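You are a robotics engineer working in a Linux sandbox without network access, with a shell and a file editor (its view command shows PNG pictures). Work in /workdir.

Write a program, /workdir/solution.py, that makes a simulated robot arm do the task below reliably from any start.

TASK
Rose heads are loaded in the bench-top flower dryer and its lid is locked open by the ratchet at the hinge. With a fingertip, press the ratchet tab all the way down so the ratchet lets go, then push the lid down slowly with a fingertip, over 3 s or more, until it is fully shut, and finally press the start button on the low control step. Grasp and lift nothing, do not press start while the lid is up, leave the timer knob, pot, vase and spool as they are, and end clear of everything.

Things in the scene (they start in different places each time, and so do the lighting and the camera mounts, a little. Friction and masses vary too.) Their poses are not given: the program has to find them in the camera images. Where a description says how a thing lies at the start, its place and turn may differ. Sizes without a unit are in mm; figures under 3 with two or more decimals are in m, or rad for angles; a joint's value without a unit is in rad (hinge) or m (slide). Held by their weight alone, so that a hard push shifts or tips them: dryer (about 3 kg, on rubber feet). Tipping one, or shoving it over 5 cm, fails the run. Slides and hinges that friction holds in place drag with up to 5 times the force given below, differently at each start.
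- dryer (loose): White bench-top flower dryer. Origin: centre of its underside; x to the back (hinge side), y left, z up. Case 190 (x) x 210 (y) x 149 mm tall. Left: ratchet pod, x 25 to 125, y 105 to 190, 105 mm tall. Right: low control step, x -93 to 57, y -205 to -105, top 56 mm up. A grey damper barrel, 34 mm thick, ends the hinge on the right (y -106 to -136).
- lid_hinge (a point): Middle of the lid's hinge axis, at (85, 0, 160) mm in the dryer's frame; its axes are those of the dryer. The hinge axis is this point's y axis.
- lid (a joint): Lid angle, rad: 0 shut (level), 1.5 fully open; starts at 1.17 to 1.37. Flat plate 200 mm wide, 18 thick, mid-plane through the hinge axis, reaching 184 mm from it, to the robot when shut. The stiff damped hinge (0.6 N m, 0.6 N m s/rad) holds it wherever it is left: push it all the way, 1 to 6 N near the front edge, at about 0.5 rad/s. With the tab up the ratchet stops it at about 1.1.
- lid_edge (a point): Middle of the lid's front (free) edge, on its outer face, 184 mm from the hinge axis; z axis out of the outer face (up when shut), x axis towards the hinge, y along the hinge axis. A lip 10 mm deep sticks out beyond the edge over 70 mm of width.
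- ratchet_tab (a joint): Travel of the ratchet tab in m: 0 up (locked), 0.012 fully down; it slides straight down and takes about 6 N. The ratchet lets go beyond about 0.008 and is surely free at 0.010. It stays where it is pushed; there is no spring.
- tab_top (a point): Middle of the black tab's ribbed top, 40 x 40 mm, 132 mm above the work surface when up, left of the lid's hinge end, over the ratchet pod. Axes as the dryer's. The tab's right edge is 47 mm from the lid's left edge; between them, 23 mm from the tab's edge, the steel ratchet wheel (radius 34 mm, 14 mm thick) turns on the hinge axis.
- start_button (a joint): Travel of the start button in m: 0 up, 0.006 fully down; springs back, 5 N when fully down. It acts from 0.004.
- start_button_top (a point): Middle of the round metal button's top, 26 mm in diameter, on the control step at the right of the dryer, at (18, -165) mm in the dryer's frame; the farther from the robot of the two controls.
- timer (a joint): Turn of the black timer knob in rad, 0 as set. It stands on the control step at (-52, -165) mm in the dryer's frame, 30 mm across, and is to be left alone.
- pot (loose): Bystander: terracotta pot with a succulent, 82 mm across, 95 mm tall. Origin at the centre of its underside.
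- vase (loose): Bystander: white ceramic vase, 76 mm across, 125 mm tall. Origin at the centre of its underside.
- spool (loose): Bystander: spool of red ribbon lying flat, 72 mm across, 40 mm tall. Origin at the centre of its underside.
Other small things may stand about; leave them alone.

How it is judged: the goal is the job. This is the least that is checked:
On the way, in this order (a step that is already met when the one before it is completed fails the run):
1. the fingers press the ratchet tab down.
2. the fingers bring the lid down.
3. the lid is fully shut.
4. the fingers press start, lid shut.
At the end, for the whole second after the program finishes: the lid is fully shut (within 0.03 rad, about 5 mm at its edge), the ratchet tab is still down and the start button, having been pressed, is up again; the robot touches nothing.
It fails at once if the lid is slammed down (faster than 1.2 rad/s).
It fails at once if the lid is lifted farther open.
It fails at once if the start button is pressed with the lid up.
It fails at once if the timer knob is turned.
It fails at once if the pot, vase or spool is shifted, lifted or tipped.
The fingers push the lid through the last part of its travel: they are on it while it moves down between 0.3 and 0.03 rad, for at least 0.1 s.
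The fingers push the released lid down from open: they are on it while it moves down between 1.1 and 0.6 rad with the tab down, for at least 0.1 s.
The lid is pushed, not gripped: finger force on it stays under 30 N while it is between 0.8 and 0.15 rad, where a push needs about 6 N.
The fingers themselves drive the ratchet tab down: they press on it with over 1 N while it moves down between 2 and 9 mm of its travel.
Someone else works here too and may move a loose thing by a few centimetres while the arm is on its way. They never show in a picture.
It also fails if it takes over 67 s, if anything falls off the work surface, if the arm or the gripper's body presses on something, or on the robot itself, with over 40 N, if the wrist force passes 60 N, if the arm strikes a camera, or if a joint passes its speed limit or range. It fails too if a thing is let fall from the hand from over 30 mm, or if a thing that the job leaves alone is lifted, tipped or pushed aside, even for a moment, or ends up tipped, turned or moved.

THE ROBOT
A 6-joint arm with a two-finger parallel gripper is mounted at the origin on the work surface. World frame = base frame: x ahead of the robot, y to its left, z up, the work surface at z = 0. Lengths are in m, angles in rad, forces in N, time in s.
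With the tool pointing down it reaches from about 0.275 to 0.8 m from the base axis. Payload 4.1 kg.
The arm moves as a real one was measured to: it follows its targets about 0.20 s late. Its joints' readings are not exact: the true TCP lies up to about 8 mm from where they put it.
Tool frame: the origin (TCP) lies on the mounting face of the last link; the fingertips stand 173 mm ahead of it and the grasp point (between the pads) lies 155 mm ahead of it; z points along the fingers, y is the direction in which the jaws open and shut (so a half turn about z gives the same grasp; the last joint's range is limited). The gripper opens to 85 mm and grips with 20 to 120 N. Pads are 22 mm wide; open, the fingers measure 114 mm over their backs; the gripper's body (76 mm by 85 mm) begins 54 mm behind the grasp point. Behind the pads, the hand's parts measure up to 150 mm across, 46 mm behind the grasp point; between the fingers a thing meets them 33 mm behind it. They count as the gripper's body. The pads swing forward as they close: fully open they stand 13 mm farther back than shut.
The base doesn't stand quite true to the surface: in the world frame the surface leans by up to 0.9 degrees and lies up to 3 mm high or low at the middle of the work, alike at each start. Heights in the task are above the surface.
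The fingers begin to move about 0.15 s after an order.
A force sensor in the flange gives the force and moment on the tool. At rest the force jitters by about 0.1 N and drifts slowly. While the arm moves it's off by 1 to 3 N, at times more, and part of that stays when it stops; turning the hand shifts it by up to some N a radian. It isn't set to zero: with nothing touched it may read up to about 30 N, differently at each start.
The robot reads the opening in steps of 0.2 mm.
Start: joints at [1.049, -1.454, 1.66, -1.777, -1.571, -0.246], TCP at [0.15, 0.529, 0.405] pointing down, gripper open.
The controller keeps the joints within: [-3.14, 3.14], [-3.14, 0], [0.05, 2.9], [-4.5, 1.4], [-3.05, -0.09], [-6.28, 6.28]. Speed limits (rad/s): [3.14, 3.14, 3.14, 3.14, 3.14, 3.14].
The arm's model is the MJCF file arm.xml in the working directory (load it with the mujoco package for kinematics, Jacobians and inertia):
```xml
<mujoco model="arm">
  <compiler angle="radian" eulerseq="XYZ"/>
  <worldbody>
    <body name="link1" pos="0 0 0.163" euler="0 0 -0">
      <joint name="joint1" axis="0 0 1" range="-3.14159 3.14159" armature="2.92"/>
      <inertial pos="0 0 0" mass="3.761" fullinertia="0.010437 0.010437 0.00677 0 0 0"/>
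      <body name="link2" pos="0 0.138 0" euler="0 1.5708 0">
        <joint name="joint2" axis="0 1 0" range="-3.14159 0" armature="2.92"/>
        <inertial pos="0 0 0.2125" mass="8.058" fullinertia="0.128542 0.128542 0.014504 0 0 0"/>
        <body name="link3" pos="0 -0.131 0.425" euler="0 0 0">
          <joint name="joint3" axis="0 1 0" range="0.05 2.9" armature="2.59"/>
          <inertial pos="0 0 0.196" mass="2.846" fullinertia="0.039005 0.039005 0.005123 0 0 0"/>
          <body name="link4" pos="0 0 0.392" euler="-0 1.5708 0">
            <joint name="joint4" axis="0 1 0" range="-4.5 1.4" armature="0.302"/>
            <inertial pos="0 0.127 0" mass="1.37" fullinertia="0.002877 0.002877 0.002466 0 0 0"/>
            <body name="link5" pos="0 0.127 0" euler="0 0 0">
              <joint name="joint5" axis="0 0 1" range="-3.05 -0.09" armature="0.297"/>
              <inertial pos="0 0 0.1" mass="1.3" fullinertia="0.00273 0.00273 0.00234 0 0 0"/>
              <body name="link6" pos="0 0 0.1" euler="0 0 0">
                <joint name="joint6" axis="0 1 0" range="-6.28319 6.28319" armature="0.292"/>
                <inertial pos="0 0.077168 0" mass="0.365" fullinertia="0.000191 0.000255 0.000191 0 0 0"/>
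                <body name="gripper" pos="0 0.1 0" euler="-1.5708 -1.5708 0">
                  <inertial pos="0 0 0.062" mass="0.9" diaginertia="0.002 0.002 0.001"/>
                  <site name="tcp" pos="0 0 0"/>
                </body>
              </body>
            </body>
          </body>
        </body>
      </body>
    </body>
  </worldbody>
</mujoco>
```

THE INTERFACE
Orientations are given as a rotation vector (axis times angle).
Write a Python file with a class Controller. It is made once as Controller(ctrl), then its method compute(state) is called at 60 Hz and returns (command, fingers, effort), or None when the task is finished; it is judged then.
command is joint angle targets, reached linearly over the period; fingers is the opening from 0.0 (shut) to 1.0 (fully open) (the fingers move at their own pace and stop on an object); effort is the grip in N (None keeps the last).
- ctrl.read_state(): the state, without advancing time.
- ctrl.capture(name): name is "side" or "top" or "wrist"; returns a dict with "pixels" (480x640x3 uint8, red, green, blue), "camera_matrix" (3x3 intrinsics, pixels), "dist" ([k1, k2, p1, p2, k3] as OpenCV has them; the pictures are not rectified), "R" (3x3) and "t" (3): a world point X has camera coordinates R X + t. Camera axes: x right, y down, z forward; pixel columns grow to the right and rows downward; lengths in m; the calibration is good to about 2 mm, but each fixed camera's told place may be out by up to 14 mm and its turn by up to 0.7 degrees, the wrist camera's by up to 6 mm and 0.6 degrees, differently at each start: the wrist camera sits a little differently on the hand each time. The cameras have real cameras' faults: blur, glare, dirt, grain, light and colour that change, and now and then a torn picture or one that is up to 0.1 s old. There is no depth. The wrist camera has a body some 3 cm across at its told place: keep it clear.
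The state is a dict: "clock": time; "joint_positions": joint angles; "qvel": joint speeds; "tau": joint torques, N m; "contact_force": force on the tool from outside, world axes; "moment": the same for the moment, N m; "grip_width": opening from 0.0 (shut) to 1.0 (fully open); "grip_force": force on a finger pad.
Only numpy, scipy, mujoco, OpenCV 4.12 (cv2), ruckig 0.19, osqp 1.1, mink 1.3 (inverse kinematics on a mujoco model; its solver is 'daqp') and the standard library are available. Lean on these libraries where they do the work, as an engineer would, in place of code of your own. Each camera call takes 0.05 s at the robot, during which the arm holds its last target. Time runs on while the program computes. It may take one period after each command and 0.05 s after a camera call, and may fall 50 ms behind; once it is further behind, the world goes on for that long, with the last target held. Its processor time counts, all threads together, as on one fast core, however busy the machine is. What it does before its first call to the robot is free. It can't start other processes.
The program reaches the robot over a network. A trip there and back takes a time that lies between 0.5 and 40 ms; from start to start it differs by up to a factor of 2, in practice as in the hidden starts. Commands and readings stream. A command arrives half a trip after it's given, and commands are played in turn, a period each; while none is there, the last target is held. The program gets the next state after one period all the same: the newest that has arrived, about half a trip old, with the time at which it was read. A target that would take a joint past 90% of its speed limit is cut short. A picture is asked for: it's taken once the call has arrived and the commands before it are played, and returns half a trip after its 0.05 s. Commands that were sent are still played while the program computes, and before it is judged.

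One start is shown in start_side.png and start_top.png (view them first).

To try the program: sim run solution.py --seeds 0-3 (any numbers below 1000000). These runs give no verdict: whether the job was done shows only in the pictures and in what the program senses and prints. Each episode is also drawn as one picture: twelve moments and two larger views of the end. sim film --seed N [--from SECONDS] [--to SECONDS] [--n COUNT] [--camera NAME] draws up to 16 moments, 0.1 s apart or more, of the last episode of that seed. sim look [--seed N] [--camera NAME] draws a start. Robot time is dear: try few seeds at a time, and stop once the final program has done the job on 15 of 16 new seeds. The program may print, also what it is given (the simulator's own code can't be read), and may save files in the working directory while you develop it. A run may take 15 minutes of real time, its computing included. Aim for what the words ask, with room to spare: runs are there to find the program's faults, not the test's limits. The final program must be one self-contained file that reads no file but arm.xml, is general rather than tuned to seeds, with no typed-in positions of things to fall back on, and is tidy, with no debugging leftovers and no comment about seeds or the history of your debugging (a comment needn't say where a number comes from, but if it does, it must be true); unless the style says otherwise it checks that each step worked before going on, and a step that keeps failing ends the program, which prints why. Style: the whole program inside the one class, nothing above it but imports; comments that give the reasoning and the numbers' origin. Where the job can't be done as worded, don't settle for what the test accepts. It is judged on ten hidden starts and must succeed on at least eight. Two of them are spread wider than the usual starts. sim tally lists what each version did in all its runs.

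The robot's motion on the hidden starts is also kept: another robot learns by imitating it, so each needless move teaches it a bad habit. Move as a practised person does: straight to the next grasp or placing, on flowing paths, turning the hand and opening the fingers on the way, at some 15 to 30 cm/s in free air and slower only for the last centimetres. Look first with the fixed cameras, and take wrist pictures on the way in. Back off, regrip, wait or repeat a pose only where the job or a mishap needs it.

View /workdir/start_side.png

View /workdir/start_top.png

```bash
cd /workdir; ls -la; sim --help; nproc; python -V
```

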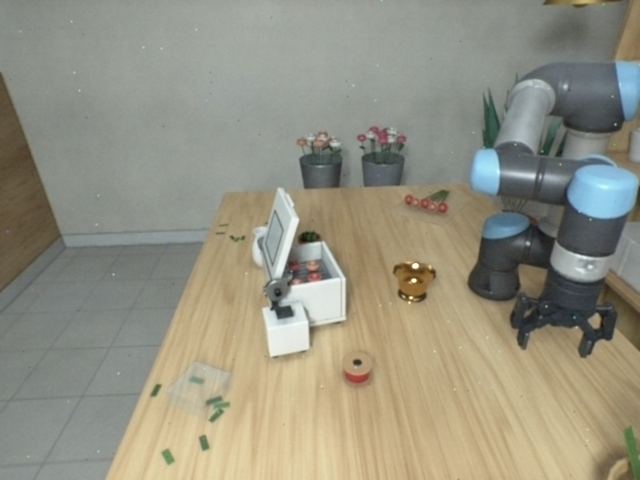

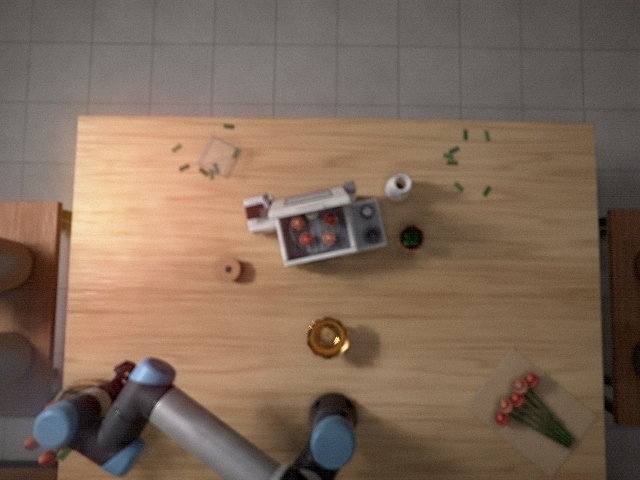

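```text
total 804
drwxr-xr-x  3 agent agent   4096 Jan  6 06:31 .
drwxr-xr-x 23 root  root    4096 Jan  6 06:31 ..
-rw-r--r--  1 agent agent   1903 Jan  1  1970 arm.xml
drwxr-xr-x  2 agent agent   4096 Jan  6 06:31 pics
-rw-r--r--  1 agent agent 333921 Jan  1  1970 start_side.png
-rw-r--r--  1 agent agent 471012 Jan  1  1970 start_top.png
usage: sim [-h] {run,look,film,tally} ...

positional arguments:
  {run,look,film,tally}

options:
  -h, --help            show this help message and exit
4
Python 3.13.15
```

```bash
cd /workdir; for c in run look film tally; do sim $c --help; done; ls pics; for s in 0 1 2; do sim look --seed $s; done; sim look --seed 0 --camera wrist; ls pics
```

```text
usage: sim run [-h] [--seeds SEEDS] [--film] program

positional arguments:
  program

options:
  -h, --help     show this help message and exit
  --seeds SEEDS
  --film
usage: sim look [-h] [--seed SEED] [--camera CAMERA]

options:
  -h, --help       show this help message and exit
  --seed SEED
  --camera CAMERA
usage: sim film [-h] [--seed SEED] [--from START] [--to STOP] [--n N]
                [--camera CAMERA]

options:
  -h, --help       show this help message and exit
  --seed SEED
  --from START
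  --to STOP
  --n N
  --camera CAMERA
usage: sim tally [-h] [program]

positional arguments:
  program

options:
  -h, --help  show this help message and exit
picture: /workdir/pics/look_1.png
picture: /workdir/pics/look_2.png
picture: /workdir/pics/look_3.png
picture: /workdir/pics/look_4.png
look_1.png
look_2.png
look_3.png
look_4.png
```

View /workdir/pics/look_1.png

View /workdir/pics/look_2.png

View /workdir/pics/look_4.png

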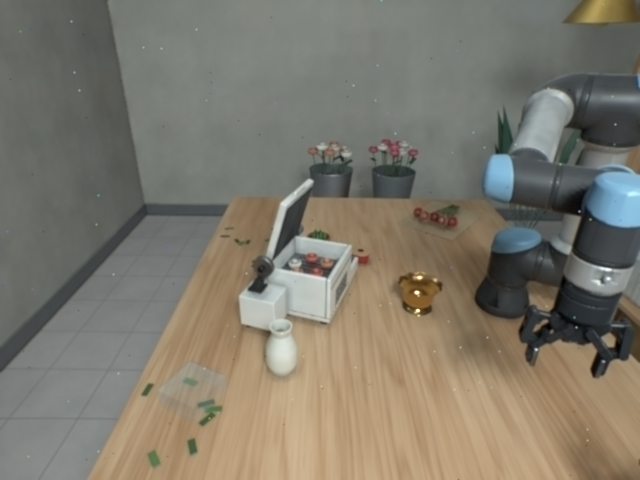

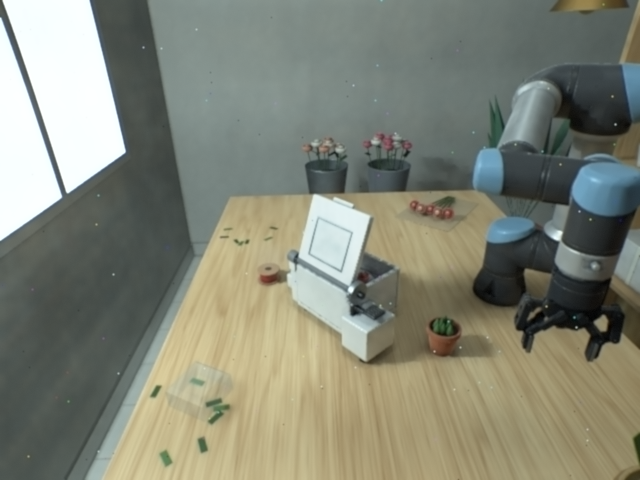

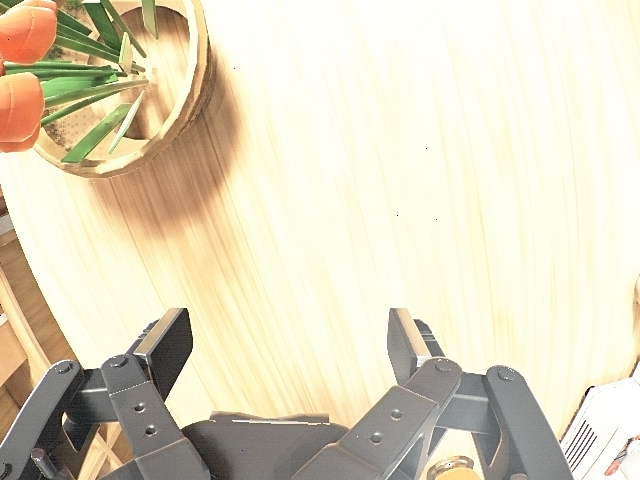

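```bash
cd /workdir; mkdir -p dev data; cat > dev/probe0.py <<'E'
import numpy as np, pickle, os, glob
class Controller:
    def __init__(s, ctrl):
        s.c=ctrl
    def compute(s, st):
        d={'st':st}
        for n in ('top','side','wrist'):
            d[n]=[s.c.capture(n) for _ in range(2)]
        i=len(glob.glob('/workdir/data/p0_*.pkl'))
        import time
        pickle.dump(d,open('/workdir/data/p0_%d.pkl'%time.time_ns(),'wb'))
        np.set_printoptions(precision=4,suppress=True)
        print(st)
        for n in ('top','side','wrist'):
            c=d[n][0]; print(n,list(c.keys()),c['camera_matrix'].ravel(),c['dist'],-c['R'].T@c['t'],c['R'].ravel())
        return None
E
time sim run dev/probe0.py --seeds 0-7; ls data
```

```text
seed 0: ran (1.68 s)
  peaks (forces smoothed over 0.04 s; joint_speed as a share of its limit): {'wrist_N': 0.02, 'joint_speed': 0.0}
  printed:
    {'clock': 0.0, 'joint_positions': array([ 1.0489, -1.4535,  1.66  , -1.7773, -1.5708, -0.2461]), 'qvel': array([ 0.0005, -0.0003, -0.0004, -0.0001, -0.0005, -0.0001]), 'tau': array([  0.1751, -27.7553, -22.6077,  -2.5563,  -0.0063,   0.0244]), 'contact_force': array([  9.0408,  17.1942, -28.7886]), 'moment': array([ 0.4537, -0.5513, -0.1862]), 'grip_force': 0.0, 'grip_width': 1.0001405152224825}
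    top ['pixels', 'camera_matrix', 'dist', 'R', 't'] [431.4      0.     329.1467   0.     430.9333 240.1      0.       0.
       1.    ] [-0.0546  0.0641  0.0003 -0.     -0.0207] [0.4394 0.018  1.3459] [-0.013  -0.9999  0.0041 -0.9961  0.0126 -0.087   0.0869 -0.0052 -0.9962]
    side ['pixels', 'camera_matrix', 'dist', 'R', 't'] [426.4267   0.     319.5      0.     426.4267 239.5      0.       0.
       1.    ] [-0.05  0.06  0.    0.    0.  ] [0.5408 1.0356 0.7153] [-0.9998 -0.0062  0.0197 -0.0204  0.4527 -0.8914 -0.0034 -0.8917 -0.4527]
    wrist ['pixels', 'camera_matrix', 'dist', 'R', 't'] [344.15   0.   319.5    0.   344.16 239.5    0.     0.     1.  ] [-0.1849  0.02    0.      0.      0.    ] [0.1852 0.5984 0.3735] [ 0.9624 -0.2715  0.     -0.2597 -0.9205  0.292  -0.0793 -0.2811 -0.9564]
seed 1: ran (1.67 s)
  peaks (forces smoothed over 0.04 s; joint_speed as a share of its limit): {'wrist_N': 0.02, 'joint_speed': 0.0}
  printed:
    {'clock': 0.0, 'joint_positions': array([ 1.0489, -1.4535,  1.66  , -1.7773, -1.5708, -0.2461]), 'qvel': array([ 0.0001,  0.    , -0.0003,  0.0001,  0.0007,  0.0005]), 'tau': array([  0.1883, -27.8352, -22.5776,  -2.5473,   0.061 ,   0.0567]), 'contact_force': array([  2.5101, -16.5217,  -7.427 ]), 'moment': array([-0.1874,  0.0563, -0.1807]), 'grip_force': 0.0, 'grip_width': 1.0001405152224825}
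    top ['pixels', 'camera_matrix', 'dist', 'R', 't'] [431.4      0.     329.1467   0.     430.9333 240.1      0.       0.
       1.    ] [-0.0546  0.0641  0.0003 -0.     -0.0207] [0.4119 0.0316 1.3604] [-0.0198 -0.9998 -0.0052 -0.9951  0.0202 -0.0972  0.0973  0.0033 -0.9953]
    side ['pixels', 'camera_matrix', 'dist', 'R', 't'] [426.4267   0.     319.5      0.     426.4267 239.5      0.       0.
       1.    ] [-0.05  0.06  0.    0.    0.  ] [0.5406 1.0491 0.7306] [-0.9996  0.0205 -0.021   0.0281  0.4565 -0.8893 -0.0086 -0.8895 -0.4568]
    wrist ['pixels', 'camera_matrix', 'dist', 'R', 't'] [344.15   0.   319.5    0.   344.16 239.5    0.     0.     1.  ] [-0.1849  0.02    0.      0.      0.    ] [0.1852 0.5984 0.3735] [ 0.9624 -0.2715  0.     -0.2597 -0.9205  0.292  -0.0793 -0.2811 -0.9564]
seed 2: ran (1.7 s)
  peaks (forces smoothed over 0.04 s; joint_speed as a share of its limit): {'wrist_N': 0.02, 'joint_speed': 0.0}
  printed:
    {'clock': 0.0, 'joint_positions': array([ 1.0489, -1.4535,  1.66  , -1.7773, -1.5708, -0.2461]), 'qvel': array([ 0.    , -0.0004,  0.0006,  0.0004,  0.0004, -0.0005]), 'tau': array([  0.1753, -27.8889, -22.6101,  -2.5575,  -0.0007,  -0.0438]), 'contact_force': array([ -0.6776,  -6.1889, -24.7402]), 'moment': array([ 0.1866,  0.349 , -0.0917]), 'grip_force': 0.0, 'grip_width': 1.0001405152224825}
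    top ['pixels', 'camera_matrix', 'dist', 'R', 't'] [431.4      0.     329.1467   0.     430.9333 240.1      0.       0.
       1.    ] [-0.0546  0.0641  0.0003 -0.     -0.0207] [0.4303 0.0448 1.3747] [ 0.0132 -0.9996  0.0267 -0.9953 -0.0157 -0.0957  0.096  -0.0253 -0.9951]
    side ['pixels', 'camera_matrix', 'dist', 'R', 't'] [426.4267   0.     319.5      0.     426.4267 239.5      0.       0.
       1.    ] [-0.05  0.06  0.    0.    0.  ] [0.539  1.0581 0.7537] [-0.9999 -0.0157 -0.0047 -0.0033  0.4702 -0.8825  0.0161 -0.8824 -0.4702]
    wrist ['pixels', 'camera_matrix', 'dist', 'R', 't'] [344.15   0.   319.5    0.   344.16 239.5    0.     0.     1.  ] [-0.1849  0.02    0.      0.      0.    ] [0.1852 0.5984 0.3735] [ 0.9624 -0.2715  0.     -0.2597 -0.9205  0.292  -0.0793 -0.2811 -0.9564]
seed 3: ran (1.7 s)
  peaks (forces smoothed over 0.04 s; joint_speed as a share of its limit): {'wrist_N': 0.02, 'joint_speed': 0.0}
  printed:
    {'clock': 0.0, 'joint_positions': array([ 1.0489, -1.4535,  1.66  , -1.7773, -1.5708, -0.2461]), 'qvel': array([-0.0001,  0.0002,  0.0003,  0.0005, -0.0001, -0.0004]), 'tau': array([  0.1243, -27.9791, -22.6238,  -2.4892,   0.028 ,  -0.0087]), 'contact_force': array([8.1553, 0.0693, 0.961 ]), 'moment': array([ 0.0037, -0.1082, -0.0547]), 'grip_force': 0.0, 'grip_width': 1.0001405152224825}
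    top ['pixels', 'camera_matrix', 'dist', 'R', 't'] [431.4      0.     329.1467   0.     430.9333 240.1      0.       0.
       1.    ] [-0.0546  0.0641  0.0003 -0.     -0.0207] [0.4424 0.0285 1.374 ] [ 0.0237 -0.9997 -0.0015 -0.9978 -0.0236 -0.0623  0.0623  0.0029 -0.9981]
    side ['pixels', 'camera_matrix', 'dist', 'R', 't'] [426.4267   0.     319.5      0.     426.4267 239.5      0.       0.
       1.    ] [-0.05  0.06  0.    0.    0.  ] [0.5202 1.0671 0.7196] [-1.     -0.0009  0.0021 -0.0023  0.421  -0.9071 -0.0001 -0.9071 -0.421 ]
    wrist ['pixels', 'camera_matrix', 'dist', 'R', 't'] [344.15   0.   319.5    0.   344.16 239.5    0.     0.     1.  ] [-0.1849  0.02    0.      0.      0.    ] [0.1852 0.5984 0.3735] [ 0.9624 -0.2715  0.     -0.2597 -0.9205  0.292  -0.0793 -0.2811 -0.9564]
seed 4: ran (1.66 s)
  peaks (forces smoothed over 0.04 s; joint_speed as a share of its limit): {'wrist_N': 0.02, 'joint_speed': 0.0}
  printed:
    {'clock': 0.0, 'joint_positions': array([ 1.0489, -1.4535,  1.66  , -1.7773, -1.5708, -0.2461]), 'qvel': array([ 0.0001,  0.    ,  0.    , -0.0001, -0.0003,  0.0001]), 'tau': array([  0.1647, -27.9361, -22.6241,  -2.5334,  -0.0552,  -0.0333]), 'contact_force': array([-20.4124,  -1.8001,  -6.1211]), 'moment': array([ 0.0152,  0.64  , -0.2305]), 'grip_force': 0.0, 'grip_width': 1.0001405152224825}
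    top ['pixels', 'camera_matrix', 'dist', 'R', 't'] [431.4      0.     329.1467   0.     430.9333 240.1      0.       0.
       1.    ] [-0.0546  0.0641  0.0003 -0.     -0.0207] [0.4146 0.0173 1.3604] [ 0.0068 -0.9999 -0.0133 -0.995  -0.0054 -0.1002  0.1001  0.0139 -0.9949]
    side ['pixels', 'camera_matrix', 'dist', 'R', 't'] [426.4267   0.     319.5      0.     426.4267 239.5      0.       0.
       1.    ] [-0.05  0.06  0.    0.    0.  ] [0.5558 1.0193 0.7455] [-0.9993  0.0366  0.0061  0.0117  0.4679 -0.8837 -0.0352 -0.883  -0.468 ]
    wrist ['pixels', 'camera_matrix', 'dist', 'R', 't'] [344.15   0.   319.5    0.   344.16 239.5    0.     0.     1.  ] [-0.1849  0.02    0.      0.      0.    ] [0.1852 0.5984 0.3735] [ 0.9624 -0.2715  0.     -0.2597 -0.9205  0.292  -0.0793 -0.2811 -0.9564]
seed 5: ran (1.69 s)
  peaks (forces smoothed over 0.04 s; joint_speed as a share of its limit): {'wrist_N': 0.02, 'joint_speed': 0.0}
  printed:
    {'clock': 0.0, 'joint_positions': array([ 1.0489, -1.4535,  1.66  , -1.7773, -1.5708, -0.2461]), 'qvel': array([ 0.0004,  0.0006, -0.0001, -0.0004,  0.0002, -0.0001]), 'tau': array([  0.1707, -28.0477, -22.6851,  -2.5053,  -0.0715,   0.0284]), 'contact_force': array([  3.8588, -20.1962,  -3.9764]), 'moment': array([-1.1812, -0.3917,  0.8377]), 'grip_force': 0.0, 'grip_width': 1.0001405152224825}
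    top ['pixels', 'camera_matrix', 'dist', 'R', 't'] [431.4      0.     329.1467   0.     430.9333 240.1      0.       0.
       1.    ] [-0.0546  0.0641  0.0003 -0.     -0.0207] [0.426  0.0408 1.3504] [-0.0216 -0.9996  0.0201 -0.9962  0.0199 -0.0842  0.0838 -0.0218 -0.9962]
    side ['pixels', 'camera_matrix', 'dist', 'R', 't'] [426.4267   0.     319.5      0.     426.4267 239.5      0.       0.
       1.    ] [-0.05  0.06  0.    0.    0.  ] [0.5192 1.0451 0.7404] [-0.9995  0.0064 -0.0295  0.0292  0.4478 -0.8937  0.0074 -0.8941 -0.4478]
    wrist ['pixels', 'camera_matrix', 'dist', 'R', 't'] [344.15   0.   319.5    0.   344.16 239.5    0.     0.     1.  ] [-0.1849  0.02    0.      0.      0.    ] [0.1852 0.5984 0.3735] [ 0.9624 -0.2715  0.     -0.2597 -0.9205  0.292  -0.0793 -0.2811 -0.9564]
seed 6: ran (1.67 s)
  peaks (forces smoothed over 0.04 s; joint_speed as a share of its limit): {'wrist_N': 0.02, 'joint_speed': 0.0}
  printed:
    {'clock': 0.0, 'joint_positions': array([ 1.0489, -1.4535,  1.66  , -1.7773, -1.5708, -0.2461]), 'qvel': array([-0.0001,  0.0004,  0.0003, -0.0002, -0.0002,  0.0001]), 'tau': array([  0.1458, -27.9426, -22.6141,  -2.4763,   0.0576,   0.0273]), 'contact_force': array([-8.9001, 22.939 ,  2.5385]), 'moment': array([0.5967, 0.2033, 0.2182]), 'grip_force': 0.0, 'grip_width': 1.0001405152224825}
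    top ['pixels', 'camera_matrix', 'dist', 'R', 't'] [431.4      0.     329.1467   0.     430.9333 240.1      0.       0.
       1.    ] [-0.0546  0.0641  0.0003 -0.     -0.0207] [0.4496 0.0168 1.3586] [ 0.0158 -0.9998  0.0095 -0.9971 -0.0165 -0.074   0.0741 -0.0083 -0.9972]
    side ['pixels', 'camera_matrix', 'dist', 'R', 't'] [426.4267   0.     319.5      0.     426.4267 239.5      0.       0.
       1.    ] [-0.05  0.06  0.    0.    0.  ] [0.5376 1.0437 0.7348] [-0.9998  0.0155  0.0123 -0.0043  0.4384 -0.8988 -0.0193 -0.8986 -0.4383]
    wrist ['pixels', 'camera_matrix', 'dist', 'R', 't'] [344.15   0.   319.5    0.   344.16 239.5    0.     0.     1.  ] [-0.1849  0.02    0.      0.      0.    ] [0.1852 0.5984 0.3735] [ 0.9624 -0.2715  0.     -0.2597 -0.9205  0.292  -0.0793 -0.2811 -0.9564]
seed 7: ran (1.67 s)
  peaks (forces smoothed over 0.04 s; joint_speed as a share of its limit): {'wrist_N': 0.02, 'joint_speed': 0.0}
  printed:
    {'clock': 0.0, 'joint_positions': array([ 1.0489, -1.4535,  1.66  , -1.7773, -1.5708, -0.2461]), 'qvel': array([-0.    , -0.0001,  0.0002,  0.0002,  0.0005, -0.0004]), 'tau': array([  0.1631, -27.8739, -22.6635,  -2.4182,  -0.0474,  -0.0847]), 'contact_force': array([  4.8324, -16.0996,   1.761 ]), 'moment': array([-0.3462, -0.1032,  0.0308]), 'grip_force': 0.0, 'grip_width': 1.0001405152224825}
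    top ['pixels', 'camera_matrix', 'dist', 'R', 't'] [431.4      0.     329.1467   0.     430.9333 240.1      0.       0.
       1.    ] [-0.0546  0.0641  0.0003 -0.     -0.0207] [0.4067 0.0179 1.3465] [ 0.0335 -0.9994 -0.0108 -0.9937 -0.0322 -0.1071  0.1067  0.0143 -0.9942]
    side ['pixels', 'camera_matrix', 'dist', 'R', 't'] [426.4267   0.     319.5      0.     426.4267 239.5      0.       0.
       1.    ] [-0.05  0.06  0.    0.    0.  ] [0.5203 1.0359 0.7405] [-0.9995  0.0124 -0.0291  0.0315  0.4776 -0.878   0.003  -0.8785 -0.4778]
    wrist ['pixels', 'camera_matrix', 'dist', 'R', 't'] [344.15   0.   319.5    0.   344.16 239.5    0.     0.     1.  ] [-0.1849  0.02    0.      0.      0.    ] [0.1852 0.5984 0.3735] [ 0.9624 -0.2715  0.     -0.2597 -0.9205  0.292  -0.0793 -0.2811 -0.9564]
8 run
p0_1799217162568493595.pkl
p0_1799217162615585723.pkl
p0_1799217163398920969.pkl
p0_1799217167702112198.pkl
p0_1799217184951241781.pkl
p0_1799217185906368499.pkl
p0_1799217186802466709.pkl
p0_1799217192179926288.pkl

real	0m52.304s
user	0m0.082s
sys	0m0.008s
```

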